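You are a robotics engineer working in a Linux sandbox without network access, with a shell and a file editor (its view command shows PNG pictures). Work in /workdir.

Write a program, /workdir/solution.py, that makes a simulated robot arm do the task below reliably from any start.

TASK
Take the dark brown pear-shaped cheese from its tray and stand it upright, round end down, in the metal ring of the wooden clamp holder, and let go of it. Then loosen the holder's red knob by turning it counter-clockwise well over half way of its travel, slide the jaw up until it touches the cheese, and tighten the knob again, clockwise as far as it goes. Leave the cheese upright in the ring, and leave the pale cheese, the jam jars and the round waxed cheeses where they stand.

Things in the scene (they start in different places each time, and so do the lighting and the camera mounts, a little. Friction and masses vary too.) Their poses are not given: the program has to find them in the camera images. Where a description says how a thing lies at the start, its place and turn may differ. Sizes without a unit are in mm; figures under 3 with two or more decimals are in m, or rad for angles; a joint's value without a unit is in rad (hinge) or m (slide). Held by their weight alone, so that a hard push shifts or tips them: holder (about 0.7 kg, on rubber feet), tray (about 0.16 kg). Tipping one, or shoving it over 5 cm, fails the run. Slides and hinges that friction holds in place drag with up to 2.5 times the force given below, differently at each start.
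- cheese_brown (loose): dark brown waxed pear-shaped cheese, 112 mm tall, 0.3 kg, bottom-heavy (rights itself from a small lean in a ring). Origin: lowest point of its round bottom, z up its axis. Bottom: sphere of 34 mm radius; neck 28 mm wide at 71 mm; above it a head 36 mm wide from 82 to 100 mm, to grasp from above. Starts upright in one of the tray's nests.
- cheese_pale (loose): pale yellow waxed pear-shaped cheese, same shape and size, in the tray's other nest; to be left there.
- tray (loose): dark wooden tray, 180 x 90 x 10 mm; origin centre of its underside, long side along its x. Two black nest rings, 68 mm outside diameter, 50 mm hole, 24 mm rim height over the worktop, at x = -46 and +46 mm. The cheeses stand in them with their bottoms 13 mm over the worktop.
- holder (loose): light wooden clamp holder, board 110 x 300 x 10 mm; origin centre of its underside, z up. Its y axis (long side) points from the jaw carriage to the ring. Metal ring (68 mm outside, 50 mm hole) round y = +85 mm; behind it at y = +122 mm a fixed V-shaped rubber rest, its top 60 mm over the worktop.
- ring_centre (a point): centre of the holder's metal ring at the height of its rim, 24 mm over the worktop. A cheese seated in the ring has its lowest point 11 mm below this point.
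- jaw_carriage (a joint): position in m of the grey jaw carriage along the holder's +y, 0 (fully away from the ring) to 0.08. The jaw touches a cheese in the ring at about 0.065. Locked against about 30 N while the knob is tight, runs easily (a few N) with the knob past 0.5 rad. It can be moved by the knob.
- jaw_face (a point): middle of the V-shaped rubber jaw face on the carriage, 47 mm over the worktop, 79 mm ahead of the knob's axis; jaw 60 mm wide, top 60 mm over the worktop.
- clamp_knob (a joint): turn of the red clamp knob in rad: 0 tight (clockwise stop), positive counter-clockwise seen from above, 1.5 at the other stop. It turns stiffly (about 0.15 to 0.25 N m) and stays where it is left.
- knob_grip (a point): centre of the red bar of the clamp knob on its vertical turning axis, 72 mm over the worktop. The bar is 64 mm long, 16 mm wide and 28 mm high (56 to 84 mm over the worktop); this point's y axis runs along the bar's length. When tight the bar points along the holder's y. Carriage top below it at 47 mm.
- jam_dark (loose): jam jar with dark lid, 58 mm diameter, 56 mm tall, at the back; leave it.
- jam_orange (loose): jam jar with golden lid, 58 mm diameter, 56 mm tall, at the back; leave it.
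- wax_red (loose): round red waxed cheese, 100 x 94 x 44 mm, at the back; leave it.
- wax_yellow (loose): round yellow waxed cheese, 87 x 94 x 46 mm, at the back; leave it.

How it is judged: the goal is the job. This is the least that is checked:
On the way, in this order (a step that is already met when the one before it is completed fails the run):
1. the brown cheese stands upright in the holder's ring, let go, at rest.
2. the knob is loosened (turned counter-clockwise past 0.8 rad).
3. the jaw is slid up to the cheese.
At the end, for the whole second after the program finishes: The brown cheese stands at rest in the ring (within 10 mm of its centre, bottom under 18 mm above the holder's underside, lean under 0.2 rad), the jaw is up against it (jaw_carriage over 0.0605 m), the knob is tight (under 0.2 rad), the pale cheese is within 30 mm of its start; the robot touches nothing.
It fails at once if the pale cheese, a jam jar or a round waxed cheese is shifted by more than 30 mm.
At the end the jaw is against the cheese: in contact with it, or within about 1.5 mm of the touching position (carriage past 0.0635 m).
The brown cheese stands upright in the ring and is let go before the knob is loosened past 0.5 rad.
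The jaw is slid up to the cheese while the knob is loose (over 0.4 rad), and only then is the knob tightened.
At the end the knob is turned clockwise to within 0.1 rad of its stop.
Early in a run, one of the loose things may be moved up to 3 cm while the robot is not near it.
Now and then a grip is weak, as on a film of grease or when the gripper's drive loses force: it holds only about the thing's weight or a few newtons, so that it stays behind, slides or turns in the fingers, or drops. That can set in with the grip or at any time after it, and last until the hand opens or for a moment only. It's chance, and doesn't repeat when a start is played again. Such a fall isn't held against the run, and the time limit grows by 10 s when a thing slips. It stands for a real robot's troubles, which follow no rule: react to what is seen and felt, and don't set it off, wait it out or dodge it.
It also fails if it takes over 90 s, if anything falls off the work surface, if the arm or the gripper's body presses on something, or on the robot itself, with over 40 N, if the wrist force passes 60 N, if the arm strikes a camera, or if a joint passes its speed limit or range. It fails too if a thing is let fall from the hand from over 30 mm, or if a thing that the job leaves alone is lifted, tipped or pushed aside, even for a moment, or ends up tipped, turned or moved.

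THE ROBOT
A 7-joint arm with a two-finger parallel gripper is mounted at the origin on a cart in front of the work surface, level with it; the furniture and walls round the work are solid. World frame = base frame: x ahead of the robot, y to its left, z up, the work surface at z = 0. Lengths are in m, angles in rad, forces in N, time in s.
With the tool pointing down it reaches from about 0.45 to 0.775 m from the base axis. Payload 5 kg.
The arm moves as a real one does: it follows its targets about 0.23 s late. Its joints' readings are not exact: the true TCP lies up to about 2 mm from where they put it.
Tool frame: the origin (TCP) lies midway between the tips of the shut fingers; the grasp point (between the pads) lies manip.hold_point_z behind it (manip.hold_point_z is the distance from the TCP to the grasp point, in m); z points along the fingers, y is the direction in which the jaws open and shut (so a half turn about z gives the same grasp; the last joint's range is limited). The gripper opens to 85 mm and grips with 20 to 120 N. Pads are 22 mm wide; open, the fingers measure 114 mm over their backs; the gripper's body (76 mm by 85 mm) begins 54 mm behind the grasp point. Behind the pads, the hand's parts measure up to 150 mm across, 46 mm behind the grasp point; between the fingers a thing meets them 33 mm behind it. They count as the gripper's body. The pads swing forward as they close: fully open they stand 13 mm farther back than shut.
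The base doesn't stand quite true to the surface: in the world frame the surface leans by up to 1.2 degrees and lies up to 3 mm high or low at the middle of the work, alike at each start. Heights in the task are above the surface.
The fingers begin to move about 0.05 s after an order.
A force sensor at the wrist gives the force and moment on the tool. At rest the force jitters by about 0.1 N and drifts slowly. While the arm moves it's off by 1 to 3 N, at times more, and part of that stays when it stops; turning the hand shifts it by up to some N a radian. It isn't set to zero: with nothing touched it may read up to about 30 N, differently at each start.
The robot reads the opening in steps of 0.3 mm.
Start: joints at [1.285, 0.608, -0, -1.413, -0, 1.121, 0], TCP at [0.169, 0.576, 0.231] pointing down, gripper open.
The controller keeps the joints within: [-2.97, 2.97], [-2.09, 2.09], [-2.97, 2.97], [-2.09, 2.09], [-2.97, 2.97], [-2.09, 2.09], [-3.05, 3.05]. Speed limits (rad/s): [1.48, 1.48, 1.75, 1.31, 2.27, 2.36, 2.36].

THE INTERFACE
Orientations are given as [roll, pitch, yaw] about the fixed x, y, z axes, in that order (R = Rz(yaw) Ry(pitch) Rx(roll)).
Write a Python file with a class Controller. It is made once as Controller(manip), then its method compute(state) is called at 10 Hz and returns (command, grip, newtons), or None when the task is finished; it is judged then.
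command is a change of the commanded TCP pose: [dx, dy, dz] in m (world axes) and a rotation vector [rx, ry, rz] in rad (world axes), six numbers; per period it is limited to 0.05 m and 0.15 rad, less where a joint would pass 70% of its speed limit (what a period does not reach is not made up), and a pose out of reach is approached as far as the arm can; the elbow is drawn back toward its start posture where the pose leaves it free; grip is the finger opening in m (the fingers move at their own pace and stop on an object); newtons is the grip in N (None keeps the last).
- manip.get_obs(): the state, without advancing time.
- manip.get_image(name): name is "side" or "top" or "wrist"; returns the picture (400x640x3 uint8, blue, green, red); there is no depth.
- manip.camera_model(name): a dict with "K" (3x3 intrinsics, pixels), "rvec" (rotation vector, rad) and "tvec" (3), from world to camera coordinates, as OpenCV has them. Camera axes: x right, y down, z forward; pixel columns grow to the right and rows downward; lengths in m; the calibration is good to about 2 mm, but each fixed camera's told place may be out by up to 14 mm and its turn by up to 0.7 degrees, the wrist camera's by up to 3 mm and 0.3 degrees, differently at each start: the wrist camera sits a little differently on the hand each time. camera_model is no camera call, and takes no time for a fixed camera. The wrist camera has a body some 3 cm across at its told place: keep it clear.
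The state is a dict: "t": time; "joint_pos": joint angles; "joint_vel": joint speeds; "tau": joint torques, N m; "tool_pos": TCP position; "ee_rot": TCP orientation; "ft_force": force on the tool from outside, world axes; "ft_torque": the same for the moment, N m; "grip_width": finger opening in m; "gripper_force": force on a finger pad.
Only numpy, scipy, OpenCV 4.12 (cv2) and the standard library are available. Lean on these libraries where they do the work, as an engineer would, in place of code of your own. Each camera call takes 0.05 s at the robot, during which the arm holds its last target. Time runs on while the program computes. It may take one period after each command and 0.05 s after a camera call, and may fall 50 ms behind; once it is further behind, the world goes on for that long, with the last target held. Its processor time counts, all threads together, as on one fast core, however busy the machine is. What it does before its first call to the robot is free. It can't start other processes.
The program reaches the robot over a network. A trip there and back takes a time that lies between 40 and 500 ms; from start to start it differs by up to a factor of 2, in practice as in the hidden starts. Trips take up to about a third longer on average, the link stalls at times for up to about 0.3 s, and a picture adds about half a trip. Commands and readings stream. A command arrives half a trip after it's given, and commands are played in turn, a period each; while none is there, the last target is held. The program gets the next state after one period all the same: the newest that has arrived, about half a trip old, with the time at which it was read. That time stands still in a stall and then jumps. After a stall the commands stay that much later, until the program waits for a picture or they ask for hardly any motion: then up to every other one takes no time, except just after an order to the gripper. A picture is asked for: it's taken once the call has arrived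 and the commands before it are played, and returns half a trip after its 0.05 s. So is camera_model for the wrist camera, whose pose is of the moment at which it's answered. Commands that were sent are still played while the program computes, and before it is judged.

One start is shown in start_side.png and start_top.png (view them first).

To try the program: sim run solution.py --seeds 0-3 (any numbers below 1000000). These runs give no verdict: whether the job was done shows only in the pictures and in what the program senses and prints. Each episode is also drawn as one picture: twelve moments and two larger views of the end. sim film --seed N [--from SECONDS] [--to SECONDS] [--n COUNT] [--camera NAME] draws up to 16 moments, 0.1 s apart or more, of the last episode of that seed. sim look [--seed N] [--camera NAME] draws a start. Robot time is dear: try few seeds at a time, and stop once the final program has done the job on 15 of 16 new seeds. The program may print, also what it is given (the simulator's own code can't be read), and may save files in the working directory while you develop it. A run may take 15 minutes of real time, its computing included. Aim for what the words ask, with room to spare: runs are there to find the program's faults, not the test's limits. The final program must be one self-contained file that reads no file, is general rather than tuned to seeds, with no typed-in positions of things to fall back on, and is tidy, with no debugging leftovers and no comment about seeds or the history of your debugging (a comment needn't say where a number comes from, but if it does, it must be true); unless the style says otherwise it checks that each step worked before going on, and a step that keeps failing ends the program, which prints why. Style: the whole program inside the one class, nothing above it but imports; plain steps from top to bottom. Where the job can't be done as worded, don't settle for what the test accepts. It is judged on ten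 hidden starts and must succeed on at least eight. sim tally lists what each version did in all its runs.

View /workdir/start_side.png

View /workdir/start_top.png

```bash
cd /workdir; ls -la; sim --help; sim run --help; sim look --help; sim film --help; nproc; python3 -c "import cv2,scipy,numpy;print(cv2.__version__,scipy.__version__,numpy.__version__)"
```

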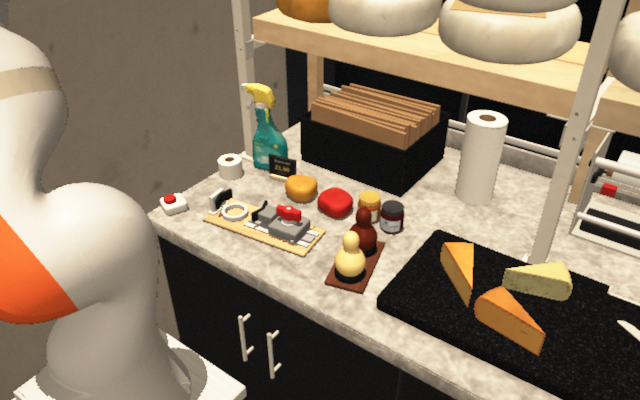

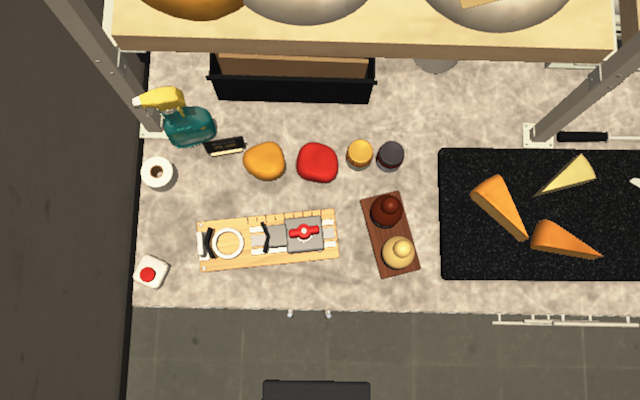

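```text
total 732
drwxr-xr-x  3 agent agent   4096 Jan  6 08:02 .
drwxr-xr-x 23 root  root    4096 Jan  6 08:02 ..
drwxr-xr-x  2 agent agent   4096 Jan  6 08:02 pics
-rw-r--r--  1 agent agent 402699 Jan  1  1970 start_side.png
-rw-r--r--  1 agent agent 327746 Jan  1  1970 start_top.png
usage: sim [-h] {run,look,film,tally} ...

positional arguments:
  {run,look,film,tally}

options:
  -h, --help            show this help message and exit
usage: sim run [-h] [--seeds SEEDS] [--film] program

positional arguments:
  program

options:
  -h, --help     show this help message and exit
  --seeds SEEDS
  --film
usage: sim look [-h] [--seed SEED] [--camera CAMERA]

options:
  -h, --help       show this help message and exit
  --seed SEED
  --camera CAMERA
usage: sim film [-h] [--seed SEED] [--from START] [--to STOP] [--n N]
                [--camera CAMERA]

options:
  -h, --help       show this help message and exit
  --seed SEED
  --from START
  --to STOP
  --n N
  --camera CAMERA
4
4.12.0 1.16.1 2.3.5
```

```bash
cd /workdir; for s in 0 1 2 3 4 5 6 7; do sim look --seed $s --camera top; done; sim look --seed 0 --camera wrist; ls pics; sim tally
```

```text
picture: /workdir/pics/look_1.png
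picture: /workdir/pics/look_2.png
picture: /workdir/pics/look_3.png
picture: /workdir/pics/look_4.png
picture: /workdir/pics/look_5.png
picture: /workdir/pics/look_6.png
picture: /workdir/pics/look_7.png
picture: /workdir/pics/look_8.png
picture: /workdir/pics/look_9.png
look_1.png
look_2.png
look_3.png
look_4.png
look_5.png
look_6.png
look_7.png
look_8.png
look_9.png
no runs yet
```

```bash
cd /workdir; python3 -c "
import cv2,numpy as np
im=[cv2.imread(f'pics/look_{i}.png') for i in range(1,10)]
print([i.shape for i in im])
cv2.imwrite('m.png',np.vstack([np.hstack(im[i:i+3]) for i in (0,3,6)]))"
```

View /workdir/m.png

```text
[(400, 640, 3), (400, 640, 3), (400, 640, 3), (400, 640, 3), (400, 640, 3), (400, 640, 3), (400, 640, 3), (400, 640, 3), (400, 640, 3)]
```

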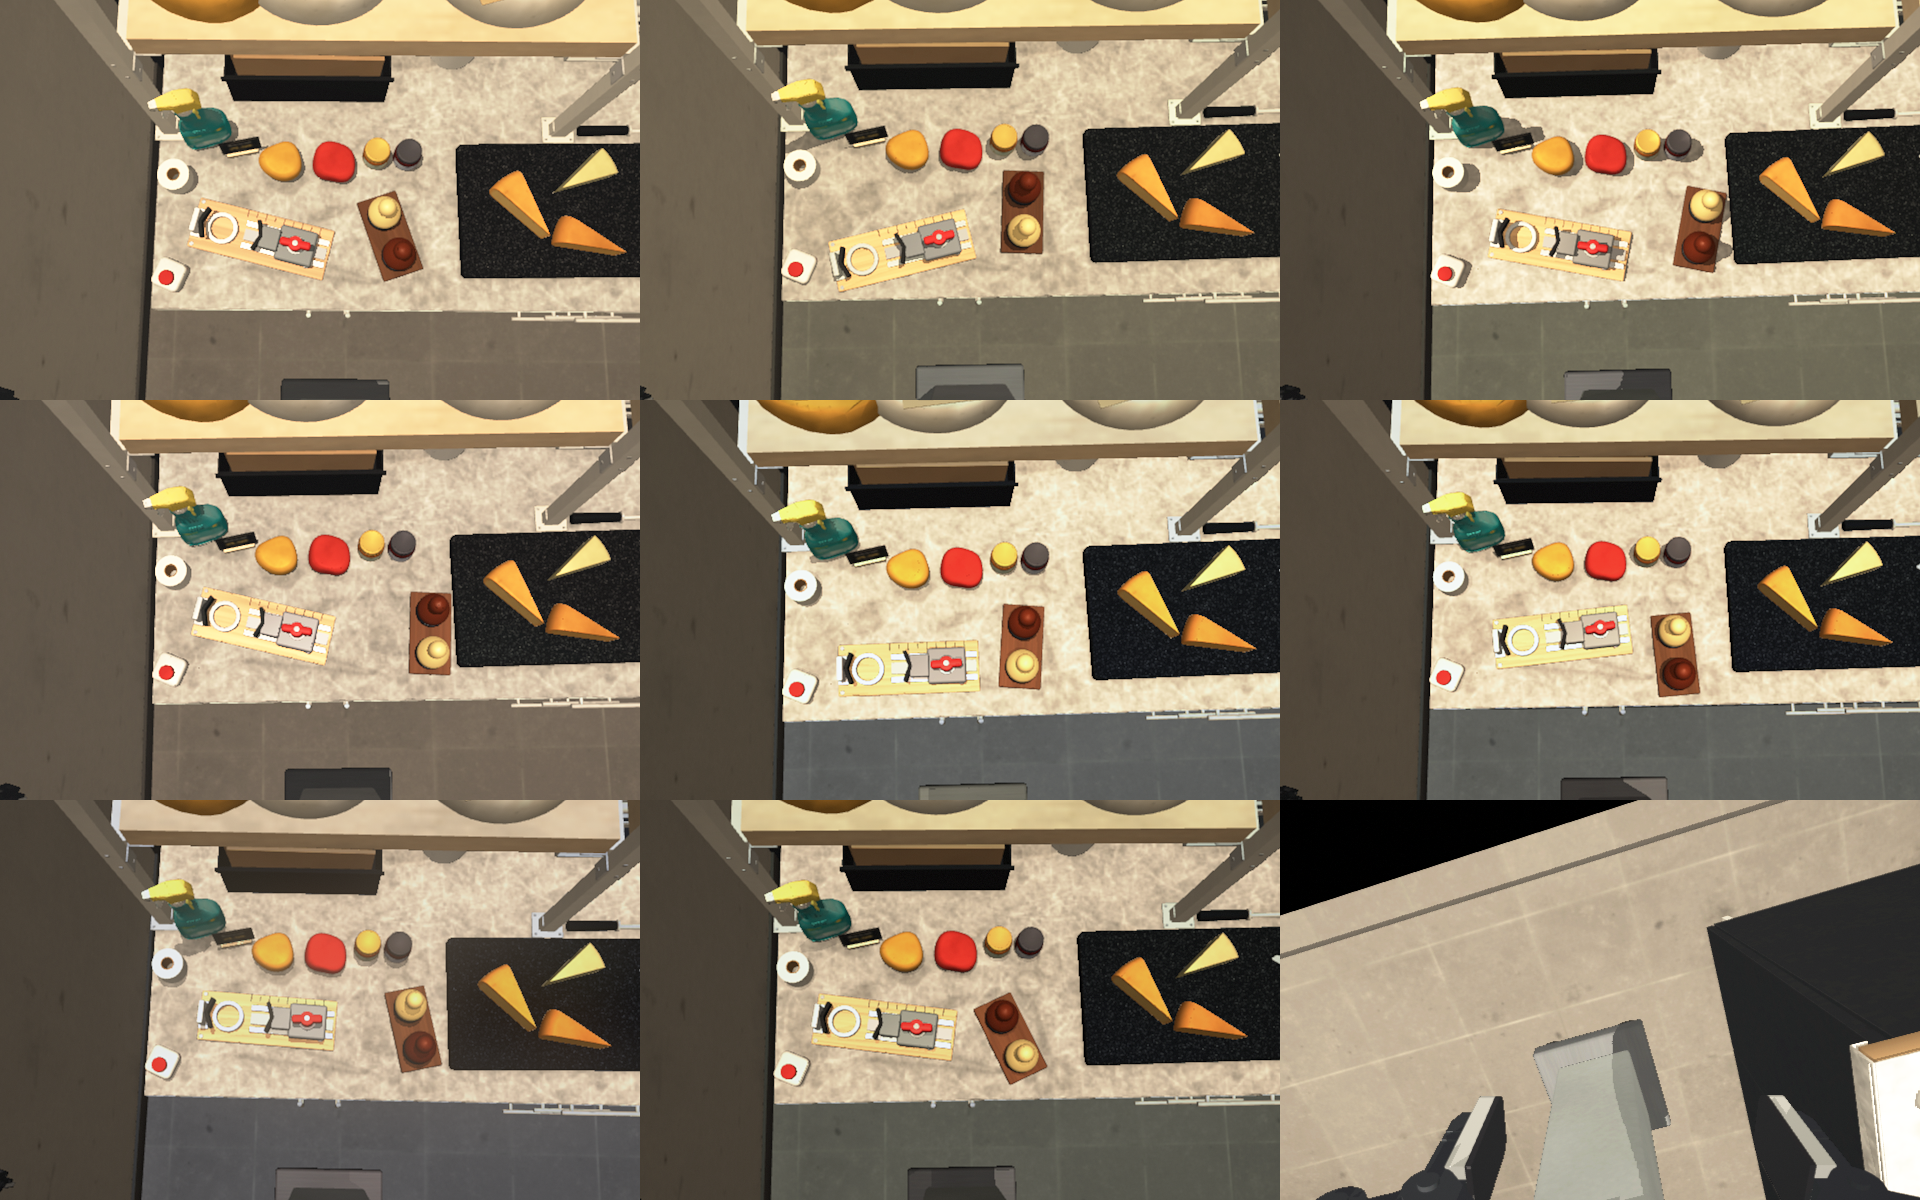

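```bash
cd /workdir; mkdir -p d; cat > probe.py <<'E'
import numpy as np, cv2, pickle
from scipy.spatial.transform import Rotation as Ro
class Controller:
    def __init__(s,m):
        s.m=m
        print(m.hold_point_z,[a for a in dir(m) if a[0]!='_'])
    def compute(s,st):
        np.set_printoptions(precision=4,suppress=True)
        print(st)
        D={}
        for n in ('top','side','wrist'):
            c=s.m.camera_model(n); im=s.m.get_image(n)
            R=cv2.Rodrigues(np.array(c['rvec'],float))[0]; C=-R.T@np.array(c['tvec']).ravel()
            print(n,c['K'],C,R.T,s.m.get_obs()['t'])
            D[n]=(im,c)
        Rt=Ro.from_euler('xyz',st['ee_rot']).as_matrix()
        print(Rt, Rt.T@(C-st['tool_pos']),Rt.T@R.T)
        pickle.dump(D,open('d/p0.pkl','wb'))
        return None
E
sim run probe.py --seeds 0
```

```text
seed 0: ran (2.72 s)
  peaks (forces smoothed over 0.04 s; joint_speed as a share of its limit): {'wrist_N': 0.03, 'joint_speed': 0.0}
  printed:
    0.0187 ['IKError', 'camera_model', 'get_image', 'get_obs', 'hold_point_z']
    {'t': 0.0, 'joint_pos': array([ 1.285 ,  0.6078,  0.    , -1.4132, -0.    ,  1.1206,  0.    ]), 'joint_vel': array([-0.0023, -0.0009, -0.0021, -0.0001,  0.0012,  0.0038,  0.0003]), 'tau': array([ -0.0847, -58.5331,  -0.5161,  23.7538,  -0.6485,   0.0173,
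             0.0302]), 'tool_pos': array([0.1691, 0.5757, 0.2313]), 'ee_rot': array([-3.1416, -0.    ,  1.285 ]), 'ft_force': array([  8.4246,  16.481 , -27.6241]), 'ft_torque': array([ 0.4126, -0.5103, -0.1798]), 'gripper_force': 0.0, 'grip_width': 0.085386}
    top [[636.7016   0.     321.9785]
     [  0.     636.7016 209.9806]
     [  0.       0.       1.    ]] [0.3535 0.0348 1.3669] [[-0.0031 -0.9841  0.1774]
     [-0.9999  0.0048  0.009 ]
     [-0.0097 -0.1773 -0.9841]] 0.275
    side [[552.0874   0.     311.9806]
     [  0.     552.0874 201.9147]
     [  0.       0.       1.    ]] [-0.2826 -0.6602  0.8055] [[ 0.6099 -0.4646  0.642 ]
     [-0.7918 -0.3236  0.5181]
     [-0.0329 -0.8243 -0.5652]] 0.675
    wrist [[437.7803   0.     322.2509]
     [  0.     437.7803 203.666 ]
     [  0.       0.       1.    ]] [0.1849 0.6584 0.3739] [[ 0.9591 -0.268  -0.0915]
     [-0.2832 -0.9074 -0.3105]
     [ 0.0002  0.3237 -0.9462]] 1.3
    [[ 0.2819  0.9594 -0.    ]
     [ 0.9594 -0.2819  0.    ]
     [ 0.     -0.     -1.    ]] [ 0.0838 -0.0082 -0.1425] [[-0.0014 -0.9462 -0.3237]
     [ 1.     -0.0013 -0.0003]
     [-0.0002 -0.3237  0.9462]]
1 run
```

```bash
cd /workdir; cat > probe.py <<'E'
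import numpy as np, cv2, pickle
from scipy.spatial.transform import Rotation as Ro
np.set_printoptions(precision=4,suppress=True,linewidth=200)
class Controller:
    def __init__(s,m):
        s.m=m; s.g=s.run(); s.D=[]; s.L=[]; s.w=0.085
    def compute(s,st):
        s.st=st; s.L.append(st)
        return next(s.g,None)
    def snap(s,n):
        im=s.m.get_image(n); c=s.m.camera_model(n); st=s.m.get_obs()
        s.D.append((n,im,c,st))
        if n=='wrist':
            R=cv2.Rodrigues(np.array(c['rvec'],float))[0]; C=-R.T@np.array(c['tvec']).ravel()
            Rt=Ro.from_euler('xyz',st['ee_rot']).as_matrix()
            print(round(st['t'],2),st['tool_pos']-s.p,st['ee_rot'],Rt.T@(C-st['tool_pos']),Ro.from_matrix(Rt.T@R.T).as_rotvec(),st['joint_pos'],st['ft_force'])
    def go(s,p,yaw,T):
        p0=s.p.copy(); y0=s.yaw; p=np.array(p); n=int(T*10)
        for i in range(1,n+1):
            u=i/n; u=u*u*(3-2*u)
            r=np.hypot(*p0[:2])*(1-u)+np.hypot(*p[:2])*u; a=np.arctan2(p0[1],p0[0])*(1-u)+np.arctan2(p[1],p[0])*u
            q=np.array([r*np.cos(a),r*np.sin(a),p0[2]*(1-u)+p[2]*u]); y=y0*(1-u)+yaw*u
            d=np.r_[q-s.p,0,0,y-s.yaw]; s.p=q; s.yaw=y
            yield d,s.w,None
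        for i in range(8): yield np.zeros(6),s.w,None
    def xy(s,c,px,z):
        R=cv2.Rodrigues(np.array(c['rvec'],float))[0]; C=-R.T@np.array(c['tvec']).ravel()
        d=R.T@np.linalg.solve(c['K'],[*px,1]); return (C+d*(z-C[2])/d[2])[:2]
    def run(s):
        s.p=s.st['tool_pos'].copy(); s.yaw=s.st['ee_rot'][2]
        s.snap('top'); s.snap('side'); s.snap('wrist')
        c=s.D[0][2]
        ring=s.xy(c,(222,228),.024); knob=s.xy(c,(295,244),.084); ch=s.xy(c,(399,254),.05)
        print(ring,knob,ch)
        mid=(ring+knob)/2
        yield from s.go([*mid,.23],0,3); s.snap('wrist')
        yield from s.go([*ring,.16],0,1.5); s.snap('wrist')
        yield from s.go([*ch,.23],0,2); s.snap('wrist');s.snap('top');s.snap('side')
        yield from s.go([*ch,.16],0,1); s.snap('wrist')
        yield from s.go([*mid,.23],-1.57,2.5); s.snap('wrist')
        yield from s.go([*knob,.13],-1.57,1.5); s.snap('wrist')
        s.w=0.0
        yield from s.go([*knob,.13],-1.57,.5); s.snap('wrist')
        s.w=0.085
        yield from s.go([*ch,.2],-1.57,2); s.snap('wrist')
        pickle.dump((s.D,s.L),open('d/p1.pkl','wb'))
E
sim run probe.py --seeds 0; python3 -c "
import pickle,cv2,numpy as np
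D,L=pickle.load(open('d/p1.pkl','rb'))
im=[d[1] for d in D[3:]]; im=im[:4]+im[5:]
cv2.imwrite('m.png',np.vstack([np.hstack(im[i:i+3]) for i in (0,3,6)]))"
```

View /workdir/m.png

```text
seed 0: ran (29.06 s)
  peaks (forces smoothed over 0.04 s; joint_speed as a share of its limit): {'wrist_N': 0.96, 'joint_speed': 0.51}
  printed:
    1.3 [ 0. -0. -0.] [3.1416 0.     1.285 ] [ 0.0838 -0.0082 -0.1425] [-0.2587 -0.2588  1.5566] [ 1.285   0.6078 -0.     -1.4132 -0.      1.1206 -0.    ] [  8.4634  16.4447 -27.6577]
    [0.5575 0.2607] [0.5149 0.1015] [ 0.4973 -0.1126]
    5.72 [ 0. -0. -0.] [ 3.1416  0.     -0.    ] [ 0.0838 -0.0082 -0.1425] [-0.2587 -0.2588  1.5566] [ 0.4511  0.5425 -0.178  -1.5334  0.1041  1.075   0.2485] [ 10.5593  14.1545 -27.6572]
    8.65 [ 0. -0.  0.] [ 3.1416 -0.     -0.    ] [ 0.0838 -0.0082 -0.1425] [-0.2587 -0.2588  1.5566] [ 0.4779  0.725  -0.0631 -1.4148  0.0495  1.0034  0.404 ] [ 10.8252  13.9897 -27.7144]
    12.08 [-0. -0. -0.] [ 3.1416  0.     -0.    ] [ 0.0838 -0.0082 -0.1425] [-0.2587 -0.2588  1.5566] [-0.1697  0.4224 -0.0682 -1.7132  0.033   1.0072 -0.2496] [ 10.4986  14.1318 -27.7144]
    15.28 [-0. -0.  0.] [ 3.1416  0.     -0.    ] [ 0.0838 -0.0082 -0.1425] [-0.2587 -0.2588  1.5566] [-0.1968  0.5233 -0.0337 -1.77    0.0224  0.8487 -0.2407] [ 10.6746  14.0851 -27.5638]
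    19.23 [ 0. -0. -0.] [-3.1416 -0.     -1.57  ] [ 0.0838 -0.0082 -0.1425] [-0.2587 -0.2588  1.5566] [ 0.4337  0.541  -0.1532 -1.5334  0.0895  1.074   1.8293] [  8.2543  10.8875 -27.4557]
    22.14 [ 0. -0. -0.] [-3.1416 -0.     -1.57  ] [ 0.0838 -0.0082 -0.1425] [-0.2587 -0.2588  1.5566] [ 0.246   0.5997 -0.0686 -1.7389  0.0537  0.8048  1.7222] [  8.3138  11.3941 -27.3912]
    24.07 [ 0. -0. -0.] [-3.1416 -0.     -1.57  ] [ 0.0838 -0.0082 -0.1425] [-0.2587 -0.2588  1.5566] [ 0.2272  0.5991 -0.0435 -1.7389  0.034   0.8043  1.7377] [  8.0521  11.4253 -27.4856]
    27.65 [-0. -0. -0.] [-3.1416  0.     -1.57  ] [ 0.0838 -0.0082 -0.1425] [-0.2587 -0.2588  1.5566] [-0.1898  0.4627 -0.0426 -1.7411  0.0236  0.9383  1.3282] [  8.1621  11.0957 -27.6999]
seed 0 drawn, picture: /workdir/pics/film_2_0.png
1 run
```

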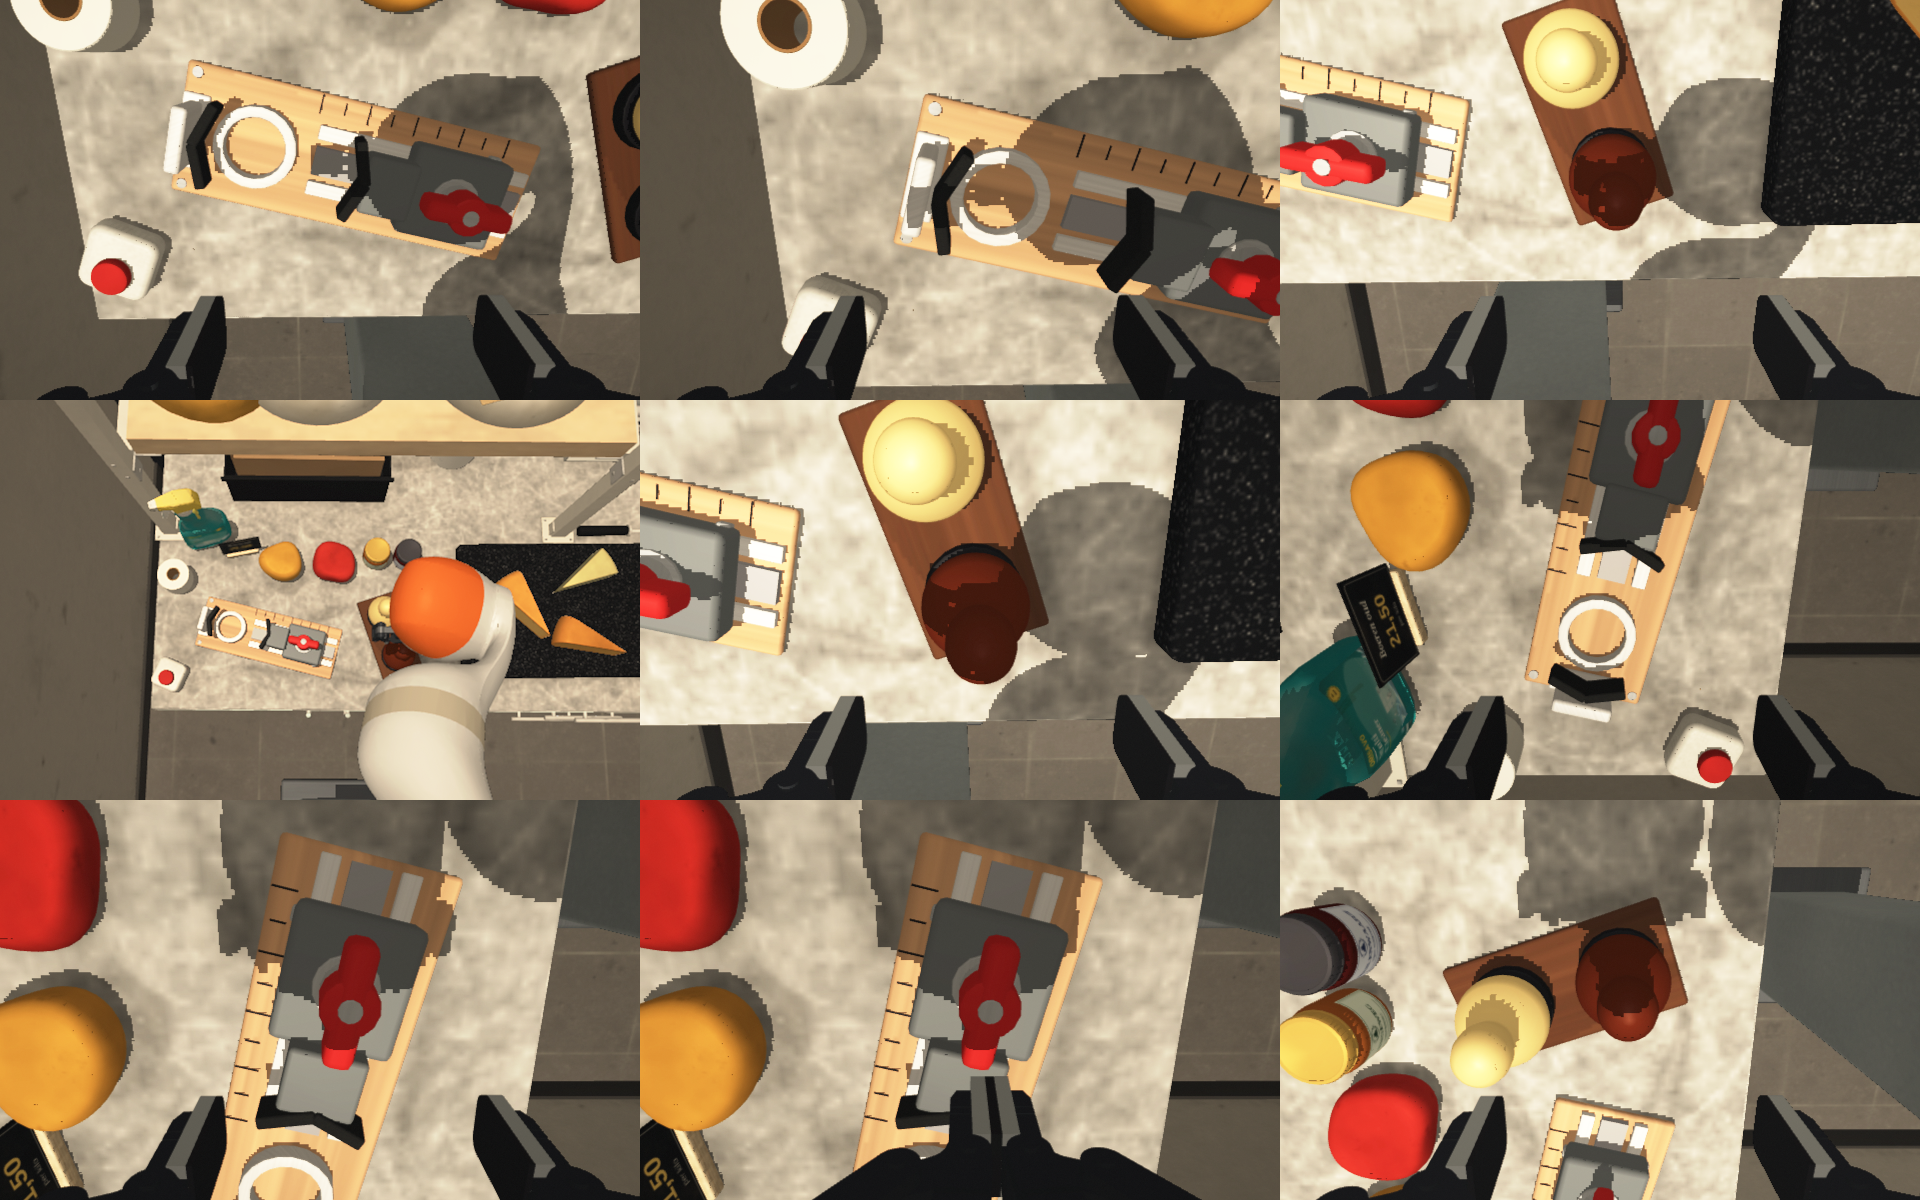

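```bash
cd /workdir; cat > v.py <<'E'
import pickle,cv2,numpy as np
D,L=pickle.load(open('d/p1.pkl','rb'))
rows=[]
for i in (3,8,10,12):
    im=D[i][1]; h=cv2.cvtColor(im,cv2.COLOR_BGR2HSV)
    H=np.clip((h[...,0].astype(int)+10)%180*6,0,255).astype(np.uint8)
    rows.append(np.hstack([im,cv2.applyColorMap(H,cv2.COLORMAP_TURBO),cv2.applyColorMap(h[...,1],cv2.COLORMAP_TURBO)]))
cv2.imwrite('m.png',np.vstack(rows))
for i,pts in ((8,[(340,250),(300,200),(270,150),(395,200),(330,148),(280,60)]),(12,[(350,240),(385,160),(270,130),(370,110)]),(10,[(360,150),(340,260),(350,211),(300,140),(260,80),(245,250),(500,150),(350,20),(50,60)]),(0,[(399,254),(385,235),(295,240),(333,160),(384,212)])):
    im=D[i][1]; h=cv2.cvtColor(im,cv2.COLOR_BGR2HSV)
    for x,y in pts: print(i,x,y,im[y,x],h[y,x])
E
python3 v.py
```

View /workdir/m.png

```text
8 340 250 [21 31 73] [  6 182  73]
8 300 200 [13 24 65] [  6 204  65]
8 270 150 [ 47  75 129] [ 10 162 129]
8 395 200 [24 37 61] [ 11 155  61]
8 330 148 [25 25 25] [ 0  0 25]
8 280 60 [186 252 255] [ 29  69 255]
12 350 240 [ 21  38 108] [  6 205 108]
12 385 160 [18 32 74] [  7 193  74]
12 270 130 [174 202 216] [ 20  50 216]
12 370 110 [23 35 59] [ 10 156  59]
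10 360 150 [ 20  21 127] [  0 215 127]
10 340 260 [ 45  50 243] [  1 208 243]
10 350 211 [ 93 104 109] [ 21  37 109]
10 300 140 [62 68 69] [26 26 69]
10 260 80 [74 86 95] [17 56 95]
10 245 250 [137 207 248] [ 19 114 248]
10 500 150 [163 191 206] [ 20  53 206]
10 350 20 [70 81 88] [18 52 88]
10 50 60 [ 38  47 224] [  1 212 224]
0 399 254 [ 24  44 114] [  7 201 114]
0 385 235 [ 45  72 119] [ 11 159 119]
0 295 240 [186 210 244] [ 12  61 244]
0 333 160 [ 41  53 222] [  2 208 222]
0 384 212 [120 210 244] [ 22 130 244]
```

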